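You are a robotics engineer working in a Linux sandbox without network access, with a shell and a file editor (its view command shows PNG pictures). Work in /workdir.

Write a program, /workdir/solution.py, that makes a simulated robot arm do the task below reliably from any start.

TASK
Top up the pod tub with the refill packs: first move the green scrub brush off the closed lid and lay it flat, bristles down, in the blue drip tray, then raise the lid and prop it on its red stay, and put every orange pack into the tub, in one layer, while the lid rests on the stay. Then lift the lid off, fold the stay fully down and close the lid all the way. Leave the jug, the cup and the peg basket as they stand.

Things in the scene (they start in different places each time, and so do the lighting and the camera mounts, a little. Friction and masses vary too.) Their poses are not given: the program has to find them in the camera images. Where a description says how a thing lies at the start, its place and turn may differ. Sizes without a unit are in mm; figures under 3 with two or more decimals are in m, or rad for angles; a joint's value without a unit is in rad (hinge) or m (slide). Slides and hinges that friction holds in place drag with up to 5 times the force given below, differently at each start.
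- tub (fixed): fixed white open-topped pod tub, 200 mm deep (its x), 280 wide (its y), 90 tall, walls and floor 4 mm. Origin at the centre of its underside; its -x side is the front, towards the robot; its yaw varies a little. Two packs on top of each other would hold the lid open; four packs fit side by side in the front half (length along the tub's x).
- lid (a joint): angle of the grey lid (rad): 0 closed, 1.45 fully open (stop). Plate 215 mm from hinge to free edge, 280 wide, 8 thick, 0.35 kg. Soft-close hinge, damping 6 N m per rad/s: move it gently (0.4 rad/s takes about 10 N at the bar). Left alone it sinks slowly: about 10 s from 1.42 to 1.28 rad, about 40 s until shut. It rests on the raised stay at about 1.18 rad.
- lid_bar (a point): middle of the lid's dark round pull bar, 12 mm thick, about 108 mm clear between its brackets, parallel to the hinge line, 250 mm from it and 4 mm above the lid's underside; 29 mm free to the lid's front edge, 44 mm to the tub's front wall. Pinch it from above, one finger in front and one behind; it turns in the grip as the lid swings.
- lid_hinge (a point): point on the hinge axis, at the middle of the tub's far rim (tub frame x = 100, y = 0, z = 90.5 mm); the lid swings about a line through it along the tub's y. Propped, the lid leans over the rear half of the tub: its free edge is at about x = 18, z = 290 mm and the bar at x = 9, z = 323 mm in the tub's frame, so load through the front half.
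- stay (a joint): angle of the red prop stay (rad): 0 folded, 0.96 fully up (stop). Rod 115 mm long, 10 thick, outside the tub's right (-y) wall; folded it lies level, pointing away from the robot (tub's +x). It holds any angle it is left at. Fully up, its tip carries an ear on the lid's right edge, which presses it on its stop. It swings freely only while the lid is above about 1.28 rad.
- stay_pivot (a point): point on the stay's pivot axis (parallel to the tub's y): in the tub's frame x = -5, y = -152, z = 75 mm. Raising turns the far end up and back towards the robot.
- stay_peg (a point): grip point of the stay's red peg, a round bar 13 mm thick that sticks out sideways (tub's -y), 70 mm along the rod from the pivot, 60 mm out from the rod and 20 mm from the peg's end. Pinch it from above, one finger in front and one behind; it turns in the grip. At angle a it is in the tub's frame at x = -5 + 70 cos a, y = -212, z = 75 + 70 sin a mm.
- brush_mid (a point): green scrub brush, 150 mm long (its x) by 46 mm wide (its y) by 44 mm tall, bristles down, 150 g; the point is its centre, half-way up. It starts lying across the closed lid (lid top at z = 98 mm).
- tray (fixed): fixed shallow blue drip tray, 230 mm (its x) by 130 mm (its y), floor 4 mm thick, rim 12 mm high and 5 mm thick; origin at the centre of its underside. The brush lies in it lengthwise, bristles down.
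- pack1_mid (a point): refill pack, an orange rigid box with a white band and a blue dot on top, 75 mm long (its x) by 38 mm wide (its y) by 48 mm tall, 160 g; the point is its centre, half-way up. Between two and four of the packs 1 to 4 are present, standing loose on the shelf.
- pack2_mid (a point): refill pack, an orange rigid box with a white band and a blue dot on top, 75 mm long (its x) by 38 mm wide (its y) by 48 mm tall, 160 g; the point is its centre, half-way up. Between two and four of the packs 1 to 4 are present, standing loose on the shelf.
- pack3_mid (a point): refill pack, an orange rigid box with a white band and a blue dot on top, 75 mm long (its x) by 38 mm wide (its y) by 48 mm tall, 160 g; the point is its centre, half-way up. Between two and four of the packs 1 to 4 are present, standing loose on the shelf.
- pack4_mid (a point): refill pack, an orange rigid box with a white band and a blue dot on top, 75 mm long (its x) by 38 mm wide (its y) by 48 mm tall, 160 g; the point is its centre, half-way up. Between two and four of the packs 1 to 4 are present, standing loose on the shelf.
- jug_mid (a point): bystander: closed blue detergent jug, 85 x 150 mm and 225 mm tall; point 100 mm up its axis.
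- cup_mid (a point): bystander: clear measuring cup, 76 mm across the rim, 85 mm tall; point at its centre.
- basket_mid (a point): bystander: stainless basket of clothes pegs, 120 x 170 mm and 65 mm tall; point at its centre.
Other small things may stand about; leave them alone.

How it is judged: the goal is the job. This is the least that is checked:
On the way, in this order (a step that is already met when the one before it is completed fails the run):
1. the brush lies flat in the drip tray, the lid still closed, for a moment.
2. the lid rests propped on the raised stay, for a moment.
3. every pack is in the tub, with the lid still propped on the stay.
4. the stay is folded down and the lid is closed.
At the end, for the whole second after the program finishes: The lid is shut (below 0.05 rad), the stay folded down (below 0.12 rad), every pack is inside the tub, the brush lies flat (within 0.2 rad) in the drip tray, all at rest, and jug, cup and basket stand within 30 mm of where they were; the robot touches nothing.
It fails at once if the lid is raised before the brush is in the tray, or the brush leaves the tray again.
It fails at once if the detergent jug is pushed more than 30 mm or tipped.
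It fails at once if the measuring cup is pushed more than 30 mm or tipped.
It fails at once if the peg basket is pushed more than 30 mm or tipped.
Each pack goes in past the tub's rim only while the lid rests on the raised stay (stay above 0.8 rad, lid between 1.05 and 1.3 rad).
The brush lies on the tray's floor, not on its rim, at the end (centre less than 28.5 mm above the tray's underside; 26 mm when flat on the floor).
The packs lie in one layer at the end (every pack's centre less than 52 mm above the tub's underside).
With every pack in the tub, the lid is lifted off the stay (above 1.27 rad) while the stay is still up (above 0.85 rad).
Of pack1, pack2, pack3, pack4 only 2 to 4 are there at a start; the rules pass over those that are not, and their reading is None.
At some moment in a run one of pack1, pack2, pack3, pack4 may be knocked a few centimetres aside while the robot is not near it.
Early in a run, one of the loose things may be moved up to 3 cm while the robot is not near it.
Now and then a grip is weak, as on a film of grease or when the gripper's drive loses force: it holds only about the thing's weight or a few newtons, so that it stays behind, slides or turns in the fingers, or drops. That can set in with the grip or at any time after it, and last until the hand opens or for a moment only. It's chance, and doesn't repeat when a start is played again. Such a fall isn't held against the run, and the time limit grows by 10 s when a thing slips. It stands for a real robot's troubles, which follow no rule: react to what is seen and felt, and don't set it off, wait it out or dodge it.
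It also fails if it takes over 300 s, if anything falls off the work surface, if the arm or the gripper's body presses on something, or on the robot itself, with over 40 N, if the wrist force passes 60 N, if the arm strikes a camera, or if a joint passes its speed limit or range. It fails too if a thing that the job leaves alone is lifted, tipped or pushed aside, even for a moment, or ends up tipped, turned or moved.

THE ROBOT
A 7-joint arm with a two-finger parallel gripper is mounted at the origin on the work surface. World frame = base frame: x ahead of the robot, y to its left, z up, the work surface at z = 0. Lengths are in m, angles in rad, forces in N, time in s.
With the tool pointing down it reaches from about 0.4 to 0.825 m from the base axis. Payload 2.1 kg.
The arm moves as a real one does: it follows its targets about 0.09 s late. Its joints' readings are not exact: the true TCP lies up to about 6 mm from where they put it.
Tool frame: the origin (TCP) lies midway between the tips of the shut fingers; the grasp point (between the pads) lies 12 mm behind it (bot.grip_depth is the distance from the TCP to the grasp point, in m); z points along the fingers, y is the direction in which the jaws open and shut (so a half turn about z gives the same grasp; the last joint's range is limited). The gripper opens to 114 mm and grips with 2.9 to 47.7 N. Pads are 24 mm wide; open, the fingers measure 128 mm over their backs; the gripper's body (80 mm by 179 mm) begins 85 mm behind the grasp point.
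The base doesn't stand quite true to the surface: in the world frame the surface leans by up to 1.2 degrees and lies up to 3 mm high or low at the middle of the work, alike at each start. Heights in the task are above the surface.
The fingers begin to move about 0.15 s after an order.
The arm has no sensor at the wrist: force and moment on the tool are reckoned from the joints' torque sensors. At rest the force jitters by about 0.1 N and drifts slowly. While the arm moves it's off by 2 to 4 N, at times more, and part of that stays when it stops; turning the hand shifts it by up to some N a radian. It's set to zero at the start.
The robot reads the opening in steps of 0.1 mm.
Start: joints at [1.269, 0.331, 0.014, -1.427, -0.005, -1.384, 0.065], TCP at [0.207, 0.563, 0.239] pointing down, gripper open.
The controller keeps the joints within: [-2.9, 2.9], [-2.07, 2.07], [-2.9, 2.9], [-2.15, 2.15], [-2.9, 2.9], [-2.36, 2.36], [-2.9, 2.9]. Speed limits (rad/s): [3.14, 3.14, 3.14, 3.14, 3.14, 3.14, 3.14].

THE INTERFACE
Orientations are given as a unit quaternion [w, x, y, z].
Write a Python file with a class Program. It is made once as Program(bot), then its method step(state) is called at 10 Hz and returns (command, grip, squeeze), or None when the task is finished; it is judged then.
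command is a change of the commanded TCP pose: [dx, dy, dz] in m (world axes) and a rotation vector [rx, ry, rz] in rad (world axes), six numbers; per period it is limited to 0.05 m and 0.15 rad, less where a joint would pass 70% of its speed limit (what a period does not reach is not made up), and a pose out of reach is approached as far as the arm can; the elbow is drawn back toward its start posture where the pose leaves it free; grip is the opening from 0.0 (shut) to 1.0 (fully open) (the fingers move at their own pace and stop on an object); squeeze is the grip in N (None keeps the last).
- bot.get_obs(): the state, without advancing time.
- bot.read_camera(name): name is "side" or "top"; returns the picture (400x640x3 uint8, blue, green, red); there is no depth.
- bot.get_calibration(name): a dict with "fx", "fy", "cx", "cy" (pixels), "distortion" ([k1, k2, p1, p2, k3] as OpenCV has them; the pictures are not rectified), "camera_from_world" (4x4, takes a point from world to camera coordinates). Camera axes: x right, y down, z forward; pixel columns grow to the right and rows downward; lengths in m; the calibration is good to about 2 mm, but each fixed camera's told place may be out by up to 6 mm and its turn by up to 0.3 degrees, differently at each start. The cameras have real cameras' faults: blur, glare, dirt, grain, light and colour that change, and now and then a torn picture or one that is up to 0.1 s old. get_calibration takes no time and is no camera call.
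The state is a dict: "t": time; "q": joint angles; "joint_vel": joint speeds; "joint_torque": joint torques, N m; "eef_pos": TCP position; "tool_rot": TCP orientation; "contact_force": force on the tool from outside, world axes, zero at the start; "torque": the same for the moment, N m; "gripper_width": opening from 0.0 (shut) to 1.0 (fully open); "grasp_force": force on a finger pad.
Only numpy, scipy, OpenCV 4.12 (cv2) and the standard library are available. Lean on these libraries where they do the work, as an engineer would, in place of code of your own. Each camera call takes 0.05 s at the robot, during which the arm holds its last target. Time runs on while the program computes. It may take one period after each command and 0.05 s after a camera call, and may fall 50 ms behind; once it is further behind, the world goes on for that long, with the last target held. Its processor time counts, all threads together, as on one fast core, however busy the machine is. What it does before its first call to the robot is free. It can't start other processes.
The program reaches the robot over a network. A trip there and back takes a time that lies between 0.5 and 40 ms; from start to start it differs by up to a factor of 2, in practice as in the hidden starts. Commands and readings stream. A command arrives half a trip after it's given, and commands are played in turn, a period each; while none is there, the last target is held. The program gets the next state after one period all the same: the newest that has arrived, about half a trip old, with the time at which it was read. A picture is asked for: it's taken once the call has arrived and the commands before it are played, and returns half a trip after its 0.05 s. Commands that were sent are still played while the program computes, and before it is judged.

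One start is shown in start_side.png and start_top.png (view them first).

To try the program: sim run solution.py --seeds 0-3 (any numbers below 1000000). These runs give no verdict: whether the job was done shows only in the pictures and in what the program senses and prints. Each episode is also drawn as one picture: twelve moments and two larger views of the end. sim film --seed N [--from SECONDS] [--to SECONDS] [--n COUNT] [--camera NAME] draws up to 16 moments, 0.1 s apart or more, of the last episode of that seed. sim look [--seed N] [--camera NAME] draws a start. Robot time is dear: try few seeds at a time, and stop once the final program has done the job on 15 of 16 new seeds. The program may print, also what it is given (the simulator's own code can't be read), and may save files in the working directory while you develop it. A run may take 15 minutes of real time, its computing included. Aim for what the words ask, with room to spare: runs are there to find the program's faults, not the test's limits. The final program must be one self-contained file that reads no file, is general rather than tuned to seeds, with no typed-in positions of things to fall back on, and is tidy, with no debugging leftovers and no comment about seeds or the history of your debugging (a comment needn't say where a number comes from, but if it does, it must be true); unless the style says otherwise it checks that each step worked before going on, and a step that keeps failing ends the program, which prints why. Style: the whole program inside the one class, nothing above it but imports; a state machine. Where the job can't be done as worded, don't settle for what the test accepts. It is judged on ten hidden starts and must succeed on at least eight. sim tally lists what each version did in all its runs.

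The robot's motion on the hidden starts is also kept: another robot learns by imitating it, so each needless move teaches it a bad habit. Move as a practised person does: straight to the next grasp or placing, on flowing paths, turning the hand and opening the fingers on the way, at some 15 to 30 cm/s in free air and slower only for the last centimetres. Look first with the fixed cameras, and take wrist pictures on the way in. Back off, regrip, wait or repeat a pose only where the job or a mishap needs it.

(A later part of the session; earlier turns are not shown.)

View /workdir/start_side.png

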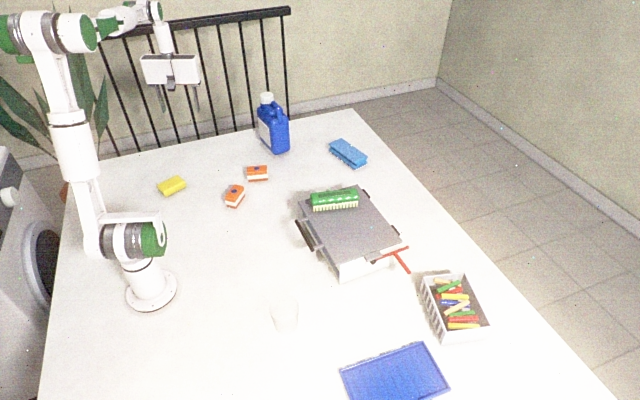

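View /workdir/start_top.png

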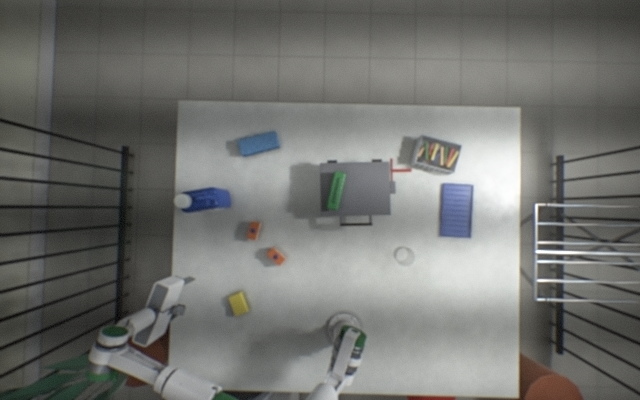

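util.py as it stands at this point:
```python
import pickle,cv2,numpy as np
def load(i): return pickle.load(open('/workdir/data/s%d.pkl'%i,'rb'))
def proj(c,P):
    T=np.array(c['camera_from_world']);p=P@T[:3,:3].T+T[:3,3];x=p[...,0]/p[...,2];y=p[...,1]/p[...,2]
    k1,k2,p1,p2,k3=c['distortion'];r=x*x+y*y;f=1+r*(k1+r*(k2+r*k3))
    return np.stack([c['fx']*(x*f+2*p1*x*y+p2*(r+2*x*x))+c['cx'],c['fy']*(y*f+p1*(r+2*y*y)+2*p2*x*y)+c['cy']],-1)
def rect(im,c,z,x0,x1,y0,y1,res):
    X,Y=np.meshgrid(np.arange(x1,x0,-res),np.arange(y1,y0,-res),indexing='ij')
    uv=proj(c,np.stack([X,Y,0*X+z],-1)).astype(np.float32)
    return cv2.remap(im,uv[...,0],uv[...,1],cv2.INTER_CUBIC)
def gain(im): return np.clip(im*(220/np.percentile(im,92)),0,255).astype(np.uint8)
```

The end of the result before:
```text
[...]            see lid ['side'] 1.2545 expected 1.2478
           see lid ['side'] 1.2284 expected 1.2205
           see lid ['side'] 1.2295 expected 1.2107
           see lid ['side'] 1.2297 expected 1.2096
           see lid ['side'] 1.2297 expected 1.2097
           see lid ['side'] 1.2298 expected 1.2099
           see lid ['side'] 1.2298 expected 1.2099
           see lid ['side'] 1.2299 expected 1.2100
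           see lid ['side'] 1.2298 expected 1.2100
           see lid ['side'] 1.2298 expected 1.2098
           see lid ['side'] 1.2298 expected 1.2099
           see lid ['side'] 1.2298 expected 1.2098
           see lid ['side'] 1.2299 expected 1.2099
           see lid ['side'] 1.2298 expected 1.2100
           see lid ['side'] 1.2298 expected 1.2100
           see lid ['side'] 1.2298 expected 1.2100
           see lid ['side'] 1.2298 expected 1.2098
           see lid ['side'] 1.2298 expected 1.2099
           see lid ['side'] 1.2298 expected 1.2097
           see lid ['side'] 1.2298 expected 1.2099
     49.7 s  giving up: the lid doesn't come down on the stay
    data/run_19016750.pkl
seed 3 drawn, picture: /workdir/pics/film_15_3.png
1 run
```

```bash
cd /workdir; python3 -c "
from util import *
r=pickle.load(open('data/run_19016750.pkl','rb'))
print('\n'.join(l for l in r['lines'] if 'guess' not in l and 'cand' not in l and float(l[:6])<25))
import dev
p=dev.Program.__new__(dev.Program)
out=[]
for n,o,im,cams,tub in [r['pics'][i] for i in (8,9,-1)]:
  im=cv2.resize(im,None,fx=4,fy=4,interpolation=cv2.INTER_CUBIC)
  if o['t']>20:
   for s,_ in p.lid_shapes(1.18 if n=='side' else 1.35)+p.stay_shapes(.96): cv2.polylines(im,[cv2.convexHull(((p.project(cams[n],p.place(tub,s))*4+1.5)*16).astype(np.int32))],True,(0,255,255),1,cv2.LINE_AA,4)
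  u=(p.project(cams[n],[*tub[:2],.15])*4).astype(int);out.append(im[u[1]-380:u[1]+380,u[0]-380:u[0]+380])
cv2.imwrite('/tmp/a.png',np.hstack(out[-2:]));print([(x[0],x[1]['t']) for x in r['pics'][:12]])
"
```

View /tmp/a.png

```text
  0.42 tub [0.601 0.093 0.017] 0.7633 [-0.859  1.712  2.962] 0.7246 0.6348
  0.42 tray (array([ 0.478, -0.317,  3.148]), 0.9666289822146101)
  0.42 jug (array([0.767, 0.35 , 3.298]), 0.5441157758418487)
  0.42 jug (array([0.534, 0.552, 3.044]), 0.8432436039720649)
  0.42 jug (array([0.658, 0.135, 2.921]), 0.3480928572439743)
  0.77 ## 2 packs to load
  0.77 ## pick_brush
  0.77   route 0 0.0046 0.6760 top 0.2410
  2.77   route 0 0.0046 0.1640 top 0.1910
  5.04 ## lay_brush
  5.04   route 0 0.0215 0.5360 top 0.1720
  8.14 ## raise_lid
  8.14   route 0 0.0009 0.5250 top 0.1340
 11.24    centre -1.2000 22.0000 0.0000 [-0.15 -0.  ]
 11.34    centre -0.6000 21.0000 0.0000 [-0.15 -0.  ]
 11.44    centre -1.3000 10.5000 0.0000 [-0.15 -0.  ]
 11.54    centre -5.2000 -0.2000 10.0000 [-0.15 -0.  ]
 11.54 bar felt 0.0000 0.0000
 11.54 brush check [ 0.485 -0.317  0.025] 0.9587 {'pose': array([ 0.478, -0.317,  0.007]), 'base': 0.004, 'fresh': True}
 11.54 sideways 0.0001 [-0.007  1.   ] along -0.0077
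 11.54    swing 0.0160 -1.9000 [ 5.2 -0.6] [0.1 0. ] 11.8000 10.0000
 11.72    swing 0.0480 -2.7000 [ 6.1 -0.1] [0.3 0. ] 11.4000 35.0000
 11.82    swing 0.0930 7.0000 [ 2.5 -0. ] [0.3 0. ] 11.4000 35.0000
 11.93    swing 0.1380 12.3000 [-1.2  2.4] [0.3 0. ] 11.4000 35.0000
 12.03    swing 0.1830 15.5000 [-1.2  0.4] [0.3 0. ] 11.4000 35.0000
 12.12    swing 0.2280 16.8000 [-1.5  1.8] [0.3 0. ] 11.4000 35.0000
 12.22    swing 0.2730 15.3000 [ 1.8 -0.8] [0.3 0. ] 11.4000 35.0000
 12.32    swing 0.3180 15.0000 [ 0.7 -0.6] [0.3 0. ] 11.4000 35.0000
 12.43    swing 0.3630 15.3000 [ 1.5 -0.8] [0.3 0. ] 11.4000 35.0000
 12.53    swing 0.4080 14.3000 [1.3 2. ] [0.3 0. ] 11.4000 35.0000
 12.62    swing 0.4530 15.2000 [ 1.1 -0.6] [0.3 0. ] 11.4000 35.0000
 12.72    swing 0.4980 14.4000 [ 1.1 -0.8] [0.3 0. ] 11.4000 35.0000
 12.82    swing 0.5430 15.7000 [-1.1  0.2] [0.3 0. ] 11.4000 35.0000
 12.93    swing 0.5880 15.1000 [-2.  -1.6] [0.3 0. ] 11.4000 35.0000
 13.03    swing 0.6330 13.6000 [-1.1  0.8] [0.3 0. ] 11.4000 35.0000
 13.12    swing 0.6780 13.4000 [-0.6 -1.7] [0.3 0. ] 11.4000 35.0000
 13.22    swing 0.7230 14.2000 [-1.4 -1.6] [0.3 0. ] 11.4000 35.0000
 13.32    swing 0.7680 14.7000 [-2.8  0.7] [0.3 0. ] 11.4000 35.0000
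 13.43    swing 0.8130 13.3000 [-0.2 -0.9] [0.3 0. ] 11.4000 35.0000
 13.53    swing 0.8580 14.0000 [-3.3  0.6] [0.3 0. ] 11.4000 35.0000
 13.62    swing 0.9030 13.2000 [-2.1  0.4] [0.3 0. ] 11.4000 35.0000
 13.72    swing 0.9480 15.6000 [-2.6 -0.9] [0.3 0. ] 11.4000 35.0000
 13.82    swing 0.9930 12.3000 [-1.4 -0.8] [0.3 0. ] 11.4000 35.0000
 13.93    swing 1.0380 12.6000 [-1. -0.] [0.3 0. ] 11.4000 35.0000
 14.03    swing 1.0830 15.6000 [-1.7 -0. ] [0.3 0. ] 11.4000 35.0000
 14.12    swing 1.1280 14.1000 [-1.3 -0.6] [0.3 0. ] 11.4000 35.0000
 14.22    swing 1.1730 13.7000 [-1.2 -1.1] [0.3 0. ] 11.4000 35.0000
 14.32    swing 1.2180 13.5000 [-0.9 -0.6] [0.3 0. ] 11.4000 35.0000
 14.43    swing 1.2630 12.6000 [-0.  -2.4] [0.3 0. ] 11.4000 35.0000
 14.53    swing 1.3080 14.3000 [-0.2 -0.7] [0.3 0. ] 11.4000 35.0000
 14.62    swing 1.3530 15.0000 [-3.6 -1.2] [0.3 0. ] 11.4000 35.0000
 14.72    swing 1.3830 14.3000 [ 0.1 -0.2] [0.3 0. ] 11.4000 35.0000
 14.82    swing 1.3910 12.2000 [-0.6 -1.2] [0.3 0. ] 11.4000 35.0000
 14.93    swing 1.3990 9.7000 [-0.3 -0.4] [0.3 0. ] 11.4000 35.0000
 15.03    swing 1.4070 7.6000 [-3.6 -1.1] [0.3 0. ] 11.4000 35.0000
 15.12    swing 1.4100 4.9000 [-0.7 -1. ] [0.3 0. ] 11.4000 35.0000
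 15.22    swing 1.4100 4.3000 [5.5 0.2] [0.4 0. ] 11.4000 35.0000
 15.62 ## raise_stay
 15.62   route 19 0.0039 0.5420 top 0.3750
 18.73    centre -1.4000 23.0000 0.0000 [ 0.065 -0.212]
 18.82    centre -0.6000 22.0000 0.0000 [ 0.065 -0.212]
 18.93    centre -0.6000 11.5000 0.0000 [ 0.065 -0.212]
 19.02    centre -8.8000 -0.2000 10.0000 [ 0.065 -0.212]
 19.02 peg felt [0. 0.] lid 1.3658
 19.02    swing 0.0570 -6.8000 [ 8.4 -1.2] [0.4 0. ] 12.8000 10.0000
 19.12    swing 0.1710 -7.4000 [ 7.2 -0.2] [0.6 0. ] 12.5000 35.0000
 19.23    swing 0.2910 1.6000 [ 5.5 -1.6] [0.7 0. ] 12.5000 35.0000
 19.32    swing 0.4110 10.5000 [ 6.2 -1. ] [0.9 0. ] 12.5000 35.0000
 19.43    swing 0.5310 9.9000 [ 6.8 -1.7] [1.1 0. ] 12.5000 35.0000
 19.52    swing 0.6510 9.5000 [ 8.3 -2.1] [1.5 0. ] 12.5000 35.0000
 19.62    swing 0.7710 9.5000 [11.8 -2.8] [2.1 0. ] 12.5000 35.0000
 19.73    swing 0.8860 6.9000 [12.9 -1.7] [2.8 0. ] 12.5000 35.0000
 19.82    swing 0.9150 8.5000 [12.6  0.2] [3.5 0. ] 12.5000 35.0000
 19.93    swing 0.9430 7.8000 [13.5  0.3] [4.3 0. ] 12.5000 35.0000
 20.02    swing 0.9720 8.4000 [12.5 -0.2] [4.9 0. ] 12.5000 35.0000
 20.12    swing 0.9900 9.1000 [11.8 -1.6] [5.6 0. ] 12.5000 35.0000
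 20.23    swing 0.9900 8.0000 [ 9.4 -2.2] [6. 0.] 12.4000 35.0000
 20.62   refit [0. 0. 0.] 0.9649
 20.62   refit [ 0.    -0.     0.011] 0.9703
 20.62 ## pick_pack
 20.62   plan 0.2600 0.0000 [0.473 0.299 0.022 1.55  0.12 ] 0.0380 0.0720 0.0000 room 0.0220 slot [-0.04  -0.029]
 20.62   route 23 0.0065 0.6270 top 0.1640
 24.50    scores [0.933]
 24.50 see stay ['side'] 0.8505 expected 0.9600
 24.50    scores [0.618]
 24.50 see lid ['side'] 1.3582 expected 1.2777
[('top', 0.0667), ('top', 0.1333), ('top', 0.2083), ('side', 0.275), ('side', 0.35), ('side', 0.4167), ('side', 2.8417), ('top', 11.625), ('top', 20.7), ('side', 24.5833), ('side', 24.65), ('side', 26.225)]
```

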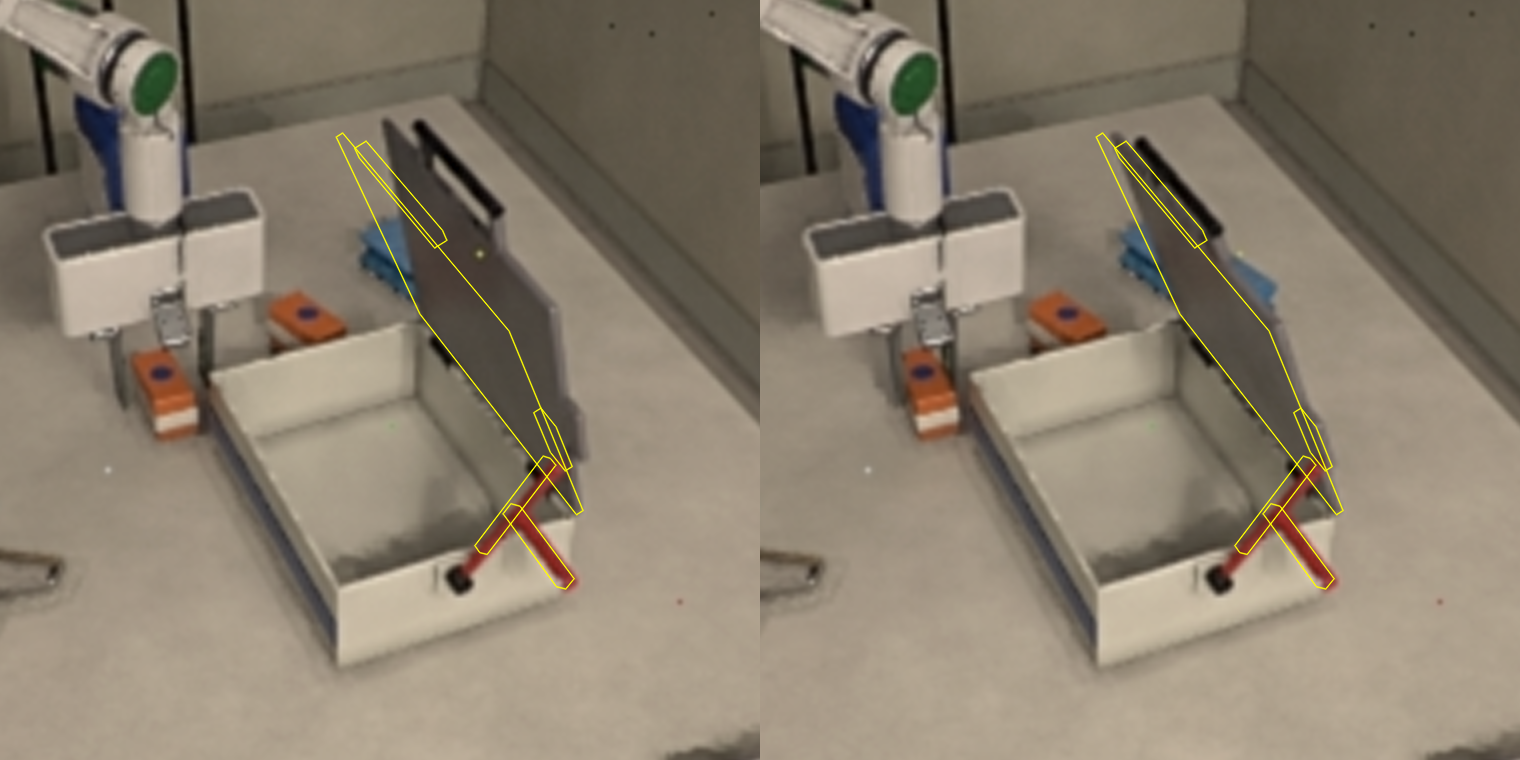

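```bash
cd /workdir; python3 -c "
from util import *
np.set_printoptions(precision=1,suppress=True,linewidth=200)
r=pickle.load(open('data/run_19016750.pkl','rb'))
for o,h,p,op in r['log']:
  if 18.3<o['t']<22 or 14.8<o['t']<16.6 or 4<o['t']<5.3 or 7.2<o['t']<8.4: print(round(o['t'],2),h[:3]*1000,h[3:].round(2),(p-h[:3])*1000,o['contact_force'],o['torque']*10,round(o['gripper_width']*114,1),round(o['grasp_force'],1))
"; sim film --seed 3 --from 19 --to 22 --n 12
```

```text
4.04 [578.1  63.8 127. ] [1.9 0. ] [1.9 0.1 8.4] [-1.1 -1.1 -1.6] [-1.4  0.8  0.6] 79.9 0.0
4.14 [578.1  63.8 124.1] [1.9 0. ] [2.  0.1 8.3] [-1.  -0.9 -1.2] [-1.2  0.8  0.5] 79.9 0.0
4.24 [578.1  63.8 121.1] [1.9 0. ] [ 2.1 -0.1  8.2] [-0.9 -0.5 -0.8] [-0.7  0.8  0.4] 79.9 0.0
4.34 [578.1  63.8 118.5] [1.9 0. ] [ 2.1 -0.1  7.9] [-2.4 -1.5 -1.1] [-1.6  1.7  1.2] 79.9 0.0
4.44 [578.1  63.8 116. ] [1.9 0. ] [ 2.1 -0.1  7.4] [-1.5 -0.8 -0.1] [-0.7  1.2  0.7] 79.9 0.0
4.54 [578.1  63.8 116. ] [1.9 0. ] [ 2.1 -0.1  4.7] [-1.7 -1.5 -0.9] [-1.4  1.2  0.8] 79.9 0.0
4.64 [578.1  63.8 116. ] [1.9 0. ] [ 2.1 -0.1  2.4] [-1.3  0.9 -1.2] [0.2 0.9 0.6] 79.9 0.0
4.74 [578.1  63.8 116. ] [1.9 0. ] [ 2.1 -0.1  1.8] [-1.5  0.7 -1.2] [-0.1  1.1  0.7] 79.0 0.0
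4.84 [578.1  63.8 116. ] [1.9 0. ] [ 2.1 -0.2  1.3] [-1.6  1.3 -0.2] [0.7 1.2 0.7] 68.5 0.0
4.94 [578.1  63.8 116. ] [1.9 0. ] [ 2.  -0.2  0.8] [-1.9  0.2 -1.1] [-0.4  1.3  0.8] 55.4 0.0
5.04 [578.1  63.8 122.9] [1.9 0. ] [ 1.8 -0.4 -6.4] [-1.  -0.3 -1.3] [-1.3  1.1  0.4] 46.0 20.0
5.14 [578.1  63.8 137.2] [1.9 0. ] [  1.8  -0.2 -20.4] [-0.4 -0.1 -4.7] [-1.1  0.3  0.2] 46.0 20.0
5.24 [578.1  63.8 154.6] [1.9 0. ] [  1.   -0.  -33.1] [ 0.   1.1 -5. ] [-0.1 -0.1  0.2] 46.0 20.0
7.24 [ 477.7 -317.    36.7] [0. 0.] [ 4.9 -2.1 40. ] [ 0.6 -3.3 -4.1] [-2.4  0.5 -1.2] 46.0 20.0
7.34 [ 477.7 -317.    31.9] [0. 0.] [ 3.9 -2.  24.5] [ 0.8 -2.6 -4.5] [-1.6  0.4 -1. ] 46.0 20.0
7.44 [ 477.7 -317.    29. ] [0. 0.] [ 3.3 -0.8 14.5] [-1.8 -2.4 -5. ] [-1.4  2.2 -1.2] 46.0 20.0
7.54 [ 477.7 -317.    26.1] [0. 0.] [ 3.2  0.  10.8] [ 0.9 -1.6 -3. ] [-1.1 -0.1 -0.5] 46.0 20.0
7.64 [ 477.7 -317.    23.4] [0. 0.] [3.8 0.8 9.6] [ 0.3 -2.1 -3.2] [-1.4  0.6 -0.8] 46.0 20.0
7.74 [ 477.7 -317.    21. ] [0. 0.] [3.4 0.9 8.5] [-0.2 -2.5 -3.8] [-1.5  1.1 -1. ] 46.0 20.0
7.84 [ 477.7 -317.    21. ] [0. 0.] [2.8 0.4 5.4] [ 0.4 -2.  -3.5] [-1.3  0.5 -0.7] 46.0 20.0
7.94 [ 477.7 -317.    21. ] [0. 0.] [2.4 0.2 2.8] [ 0.9 -2.2 -2.8] [-1.5 -0.2 -0.9] 46.0 20.0
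8.04 [ 477.7 -317.    21. ] [0. 0.] [1.9 0.1 1.3] [ 0.1 -1.6 -0.3] [-1.1  0.2 -0.8] 47.0 0.0
8.14 [ 477.7 -317.    28. ] [0. 0.] [ 2.4 -0.8 -6.4] [-0.6 -2.5 -1.9] [-1.5  1.2 -1. ] 57.6 0.0
8.24 [ 477.7 -317.    42.6] [0. 0.] [  2.4  -0.9 -20.4] [-0.  -2.5 -2.9] [-1.5  0.9 -1. ] 67.9 0.0
8.34 [ 477.6 -316.2   65.1] [0. 0.] [  1.5  -1.1 -36.8] [ 0.1 -3.2 -2.3] [-2.2  0.4 -1.2] 69.7 0.0
14.82 [659.6  94.2 324.5] [1.6 0. ] [-13.9  -1.7   6.3] [-11.9  -2.8  -3.9] [-5.3 29.1 -1.4] 11.4 35.0
14.93 [661.6  94.2 324.8] [1.6 0. ] [-6.5 -1.5  8.2] [-9.5 -2.  -3.1] [-4.  23.7 -1.1] 11.4 35.0
15.03 [663.6  94.2 325.1] [1.6 0. ] [-2.9 -1.5  9. ] [-6.9 -2.6 -6. ] [-4.4 16.5 -0.6] 11.4 35.0
15.12 [664.2  94.3 325.2] [1.6 0. ] [-0.5 -1.5  9.3] [-4.7 -2.5 -2.8] [-3.7 13.7 -1.4] 11.4 35.0
15.22 [664.2  94.3 325.3] [1.6 0. ] [ 2.  -1.5  9.5] [-5.  -1.3  3.4] [-2.3 14.2 -1.2] 11.4 35.0
15.32 [664.2  94.3 325.3] [1.6 0. ] [ 3.8 -1.4  9.6] [-4.8 -1.   5.5] [-2.4 13.3 -1.1] 11.4 35.0
15.43 [664.2  94.3 325.3] [1.6 0. ] [ 4.5 -1.4  9.7] [-3.4 -1.9  4.8] [-3.  10.7 -1.4] 11.4 35.0
15.53 [664.2  94.3 325.3] [1.6 0. ] [ 5.  -1.3  9.4] [-3.4 -2.6 -1. ] [-3.3  4.8  0.2] 12.4 0.6
15.62 [664.2  94.3 332.2] [1.6 0. ] [7.4 0.1 0.8] [ 0.1  0.2 -0.1] [0.1 0.3 0.2] 23.0 0.0
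15.72 [664.2  94.3 346.5] [1.6 0. ] [  5.4   0.4 -14.8] [ 2.2 -1.3 -1.5] [-1.5 -1.1 -1. ] 32.3 0.0
15.82 [664.2  92.9 362.2] [1.6 0. ] [  1.8   1.7 -28. ] [ 0.3 -2.6 -2.4] [-2.2  0.3 -0.4] 33.8 0.0
15.93 [664.4  84.1 371.4] [1.6 0. ] [  1.9  10.5 -24. ] [ 0.8 -0.9 -0.1] [-0.6 -0.3 -0.3] 34.0 0.0
16.02 [664.9  65.9 375.2] [1.6 0. ] [  1.6  28.5 -12.5] [-0.1 -0.5 -2.7] [-1.7  0.4  0. ] 34.7 0.0
16.12 [665.4  40.  375.2] [1.6 0. ] [ 1.5 46.9 -2.6] [-1.3 -0.5 -0.8] [-0.8  1.1  0.5] 35.8 0.0
16.23 [666.1  12.6 375.2] [1.6 0. ] [ 1.5 56.7  0.6] [-0.9  0.6 -0.6] [0.1 0.9 0.4] 36.0 0.0
16.32 [666.7 -14.8 375.1] [1.6 0. ] [ 2.6 58.3  0.8] [ 0.6  0.2 -2.7] [-1.1 -0.  -0.1] 36.0 0.0
16.43 [667.3 -42.2 375.1] [1.6 0. ] [ 2.8 57.4  1. ] [-0.6 -0.4 -2.1] [-1.1  0.6  0.4] 36.0 0.0
16.52 [667.9 -68.4 375.1] [1.6 0. ] [ 1.8 55.7  1.4] [-0.6 -0.9 -2.8] [-1.8  0.8  0.2] 36.0 0.0
18.32 [ 669.  -117.6   72.1] [1.6 0. ] [3.  0.4 9. ] [ 1.2 -1.4 -0.2] [-1.1 -0.6 -0.5] 36.0 0.0
18.43 [ 669.  -117.6   69.4] [1.6 0. ] [2.7 0.2 8.5] [ 0.6 -2.2 -2.1] [-2.4 -0.  -0.4] 36.0 0.0
18.52 [ 669.  -117.6   67. ] [1.6 0. ] [2.4 0.  7.9] [ 0.5 -1.8 -2.2] [-2.1  0.1 -0.2] 36.0 0.0
18.62 [ 669.  -117.6   67. ] [1.6 0. ] [ 2.2 -0.3  5.1] [ 0.6  0.6 -1.4] [-0.2 -0.1 -0.1] 36.0 0.0
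18.73 [ 669.  -117.6   67. ] [1.6 0. ] [ 2.1 -0.1  2.6] [-0.8  0.3 -1.5] [-0.4  0.9  0.4] 36.0 0.0
18.82 [ 669.  -117.6   67. ] [1.6 0. ] [ 2.1 -0.1  2.2] [ 0.   0.2 -1.5] [-0.6  0.3  0.1] 35.0 0.0
18.93 [ 669.  -117.6   67. ] [1.6 0. ] [ 2.2 -0.2  2.1] [ 0.   0.1 -1.3] [-0.6  0.3  0.1] 24.5 0.0
19.02 [ 668.6 -117.7   71. ] [1.6 0. ] [-2.8 -0.3 -2.6] [-8.2 -0.8  4.9] [ 3.3 20.8 -0.1] 12.8 10.0
19.12 [ 667.4 -117.7   78.8] [1.6 0. ] [ -1.6  -0.2 -10.7] [-7.7  0.2  4.7] [ 1.  17.7 -0.1] 12.5 35.0
19.23 [ 665.4 -117.7   86.9] [1.6 0. ] [  0.3  -0.2 -18.5] [-4.1 -1.1 -4.5] [-1.4  9.4 -0.1] 12.5 35.0
19.32 [ 662.4 -117.8   94.6] [1.6 0. ] [  3.2  -0.2 -22.9] [ -0.9  -0.5 -13.5] [-1.3 -1.  -0.6] 12.5 35.0
19.43 [ 658.4 -117.8  101.9] [1.6 0. ] [  6.4  -0.1 -22.3] [ -0.2  -1.2 -13.4] [-3.  -3.1 -0.4] 12.5 35.0
19.52 [ 653.5 -117.9  108.6] [1.6 0. ] [  8.9  -0.  -18. ] [ -0.2  -1.5 -14. ] [-2.8 -1.9 -1.1] 12.5 35.0
19.62 [ 647.7 -118.   114.3] [1.6 0. ] [ 10.9   0.  -13.5] [ -1.2  -2.3 -16.5] [-4.9 -0.1 -1.2] 12.5 35.0
19.73 [ 641.5 -118.1  119.1] [1.6 0. ] [12.9  0.2 -9.9] [ -2.2  -1.2 -15.8] [-2.9  2.5 -1.2] 12.5 35.0
19.82 [ 639.6 -118.2  119.7] [1.6 0. ] [10.5  0.1 -4.1] [ -0.4   0.8 -16.6] [-2.1 -0.4 -1.4] 12.5 35.0
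19.93 [ 637.6 -118.2  120.2] [1.6 0. ] [8.3 0.2 0.6] [ -1.    0.8 -16.9] [-0.8 -1.  -1.2] 12.5 35.0
20.02 [ 635.7 -118.2  120.7] [1.6 0. ] [9.  0.1 1.4] [  0.5   0.4 -16.5] [-1.4 -4.3 -1.2] 12.5 35.0
20.12 [ 634.4 -118.2  120.9] [1.6 0. ] [8.9 0.1 2.7] [  1.7  -1.  -16.3] [-2.5 -6.  -1.6] 12.5 35.0
20.23 [ 634.2 -118.3  120.5] [1.6 0. ] [7.9 0.1 4.3] [  2.1  -1.6 -13.7] [-2.5 -8.3 -1.2] 12.4 35.0
20.32 [ 634.2 -118.3  120.5] [1.6 0. ] [6.9 0.  5.1] [  2.7  -1.4 -13.5] [ -3.3 -11.1  -1.1] 12.4 35.0
20.43 [ 634.2 -118.3  120.5] [1.6 0. ] [6.8 0.  5. ] [  3.8  -1.1 -12.9] [ -3.4 -13.6  -1.2] 12.4 35.0
20.52 [ 634.2 -118.3  120.5] [1.6 0. ] [ 6.4 -0.1  5.5] [ 3.3 -2.  -5.8] [-3.  -8.   0.5] 13.5 2.2
20.62 [ 634.2 -118.3  127.6] [1.6 0. ] [1.6 0.8 0.2] [ 0.  -2.1 -1.9] [-2.3  0.4 -0.1] 23.9 0.0
20.8 [ 634.2 -118.3  141.8] [1.6 0. ] [  2.1   0.5 -14.7] [-0.7 -0.6 -2.2] [-1.4  0.9  0.3] 29.9 0.0
20.9 [ 629.9 -118.1  153.2] [1.6 0. ] [  4.2  -0.2 -23.6] [ 0.9 -0.8 -3.4] [-1.4 -0.2 -0.3] 30.0 0.0
21.0 [ 615.2 -117.4  160.1] [1.6 0. ] [ 18.2  -1.7 -18.3] [ 0.3 -0.5 -1.8] [-1.2  0.2 -0.1] 30.0 0.0
21.1 [ 591.2 -116.3  163.5] [1.6 0. ] [40.9 -2.6 -8.9] [-0.5 -0.7 -2.3] [-1.5  0.9  0.2] 31.0 0.0
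21.2 [ 565.6 -114.8  164. ] [1.6 0. ] [54.7 -2.  -0.5] [ 3.1 -0.5 -1.7] [-1.4 -1.8 -0.6] 41.4 0.0
21.3 [ 546.6 -107.3  163.1] [1.6 0. ] [50.8 -8.4  4.3] [ 1.9 -0.5 -0.6] [-0.9 -0.9 -0.7] 54.7 0.0
21.4 [530.3 -90.4 161.3] [1.6 0. ] [ 41.1 -24.5   7.6] [ 1.2 -1.1 -1.7] [-1.7 -0.4 -0.5] 67.7 0.0
21.5 [517.6 -66.2 158.6] [1.6 0. ] [ 31.4 -46.2   9.6] [ 1.6 -1.8 -2.3] [-2.3 -0.7 -0.7] 71.4 0.0
21.6 [508.7 -40.  155.7] [1.6 0. ] [ 23.5 -58.4  10.9] [-0.7 -2.  -0.9] [-2.3  0.7  0.1] 71.9 0.0
21.7 [502.2 -13.  152.8] [1.6 0.1] [ 17.5 -61.   11.2] [ 0.2 -2.3  0. ] [-1.6  0.2 -0.5] 72.0 0.0
21.8 [497.3  14.3 149.8] [1.6 0.1] [ 14.  -59.5  11.2] [ 0.5 -0.8 -2.1] [-1.6  0.1 -0.3] 72.0 0.0
21.9 [493.7  41.8 146.8] [1.6 0.1] [ 11.2 -58.6  11.2] [-0.5 -1.4 -1.8] [-2.   0.8  0.1] 72.0 0.0
picture: /workdir/pics/part_0_3.png
```

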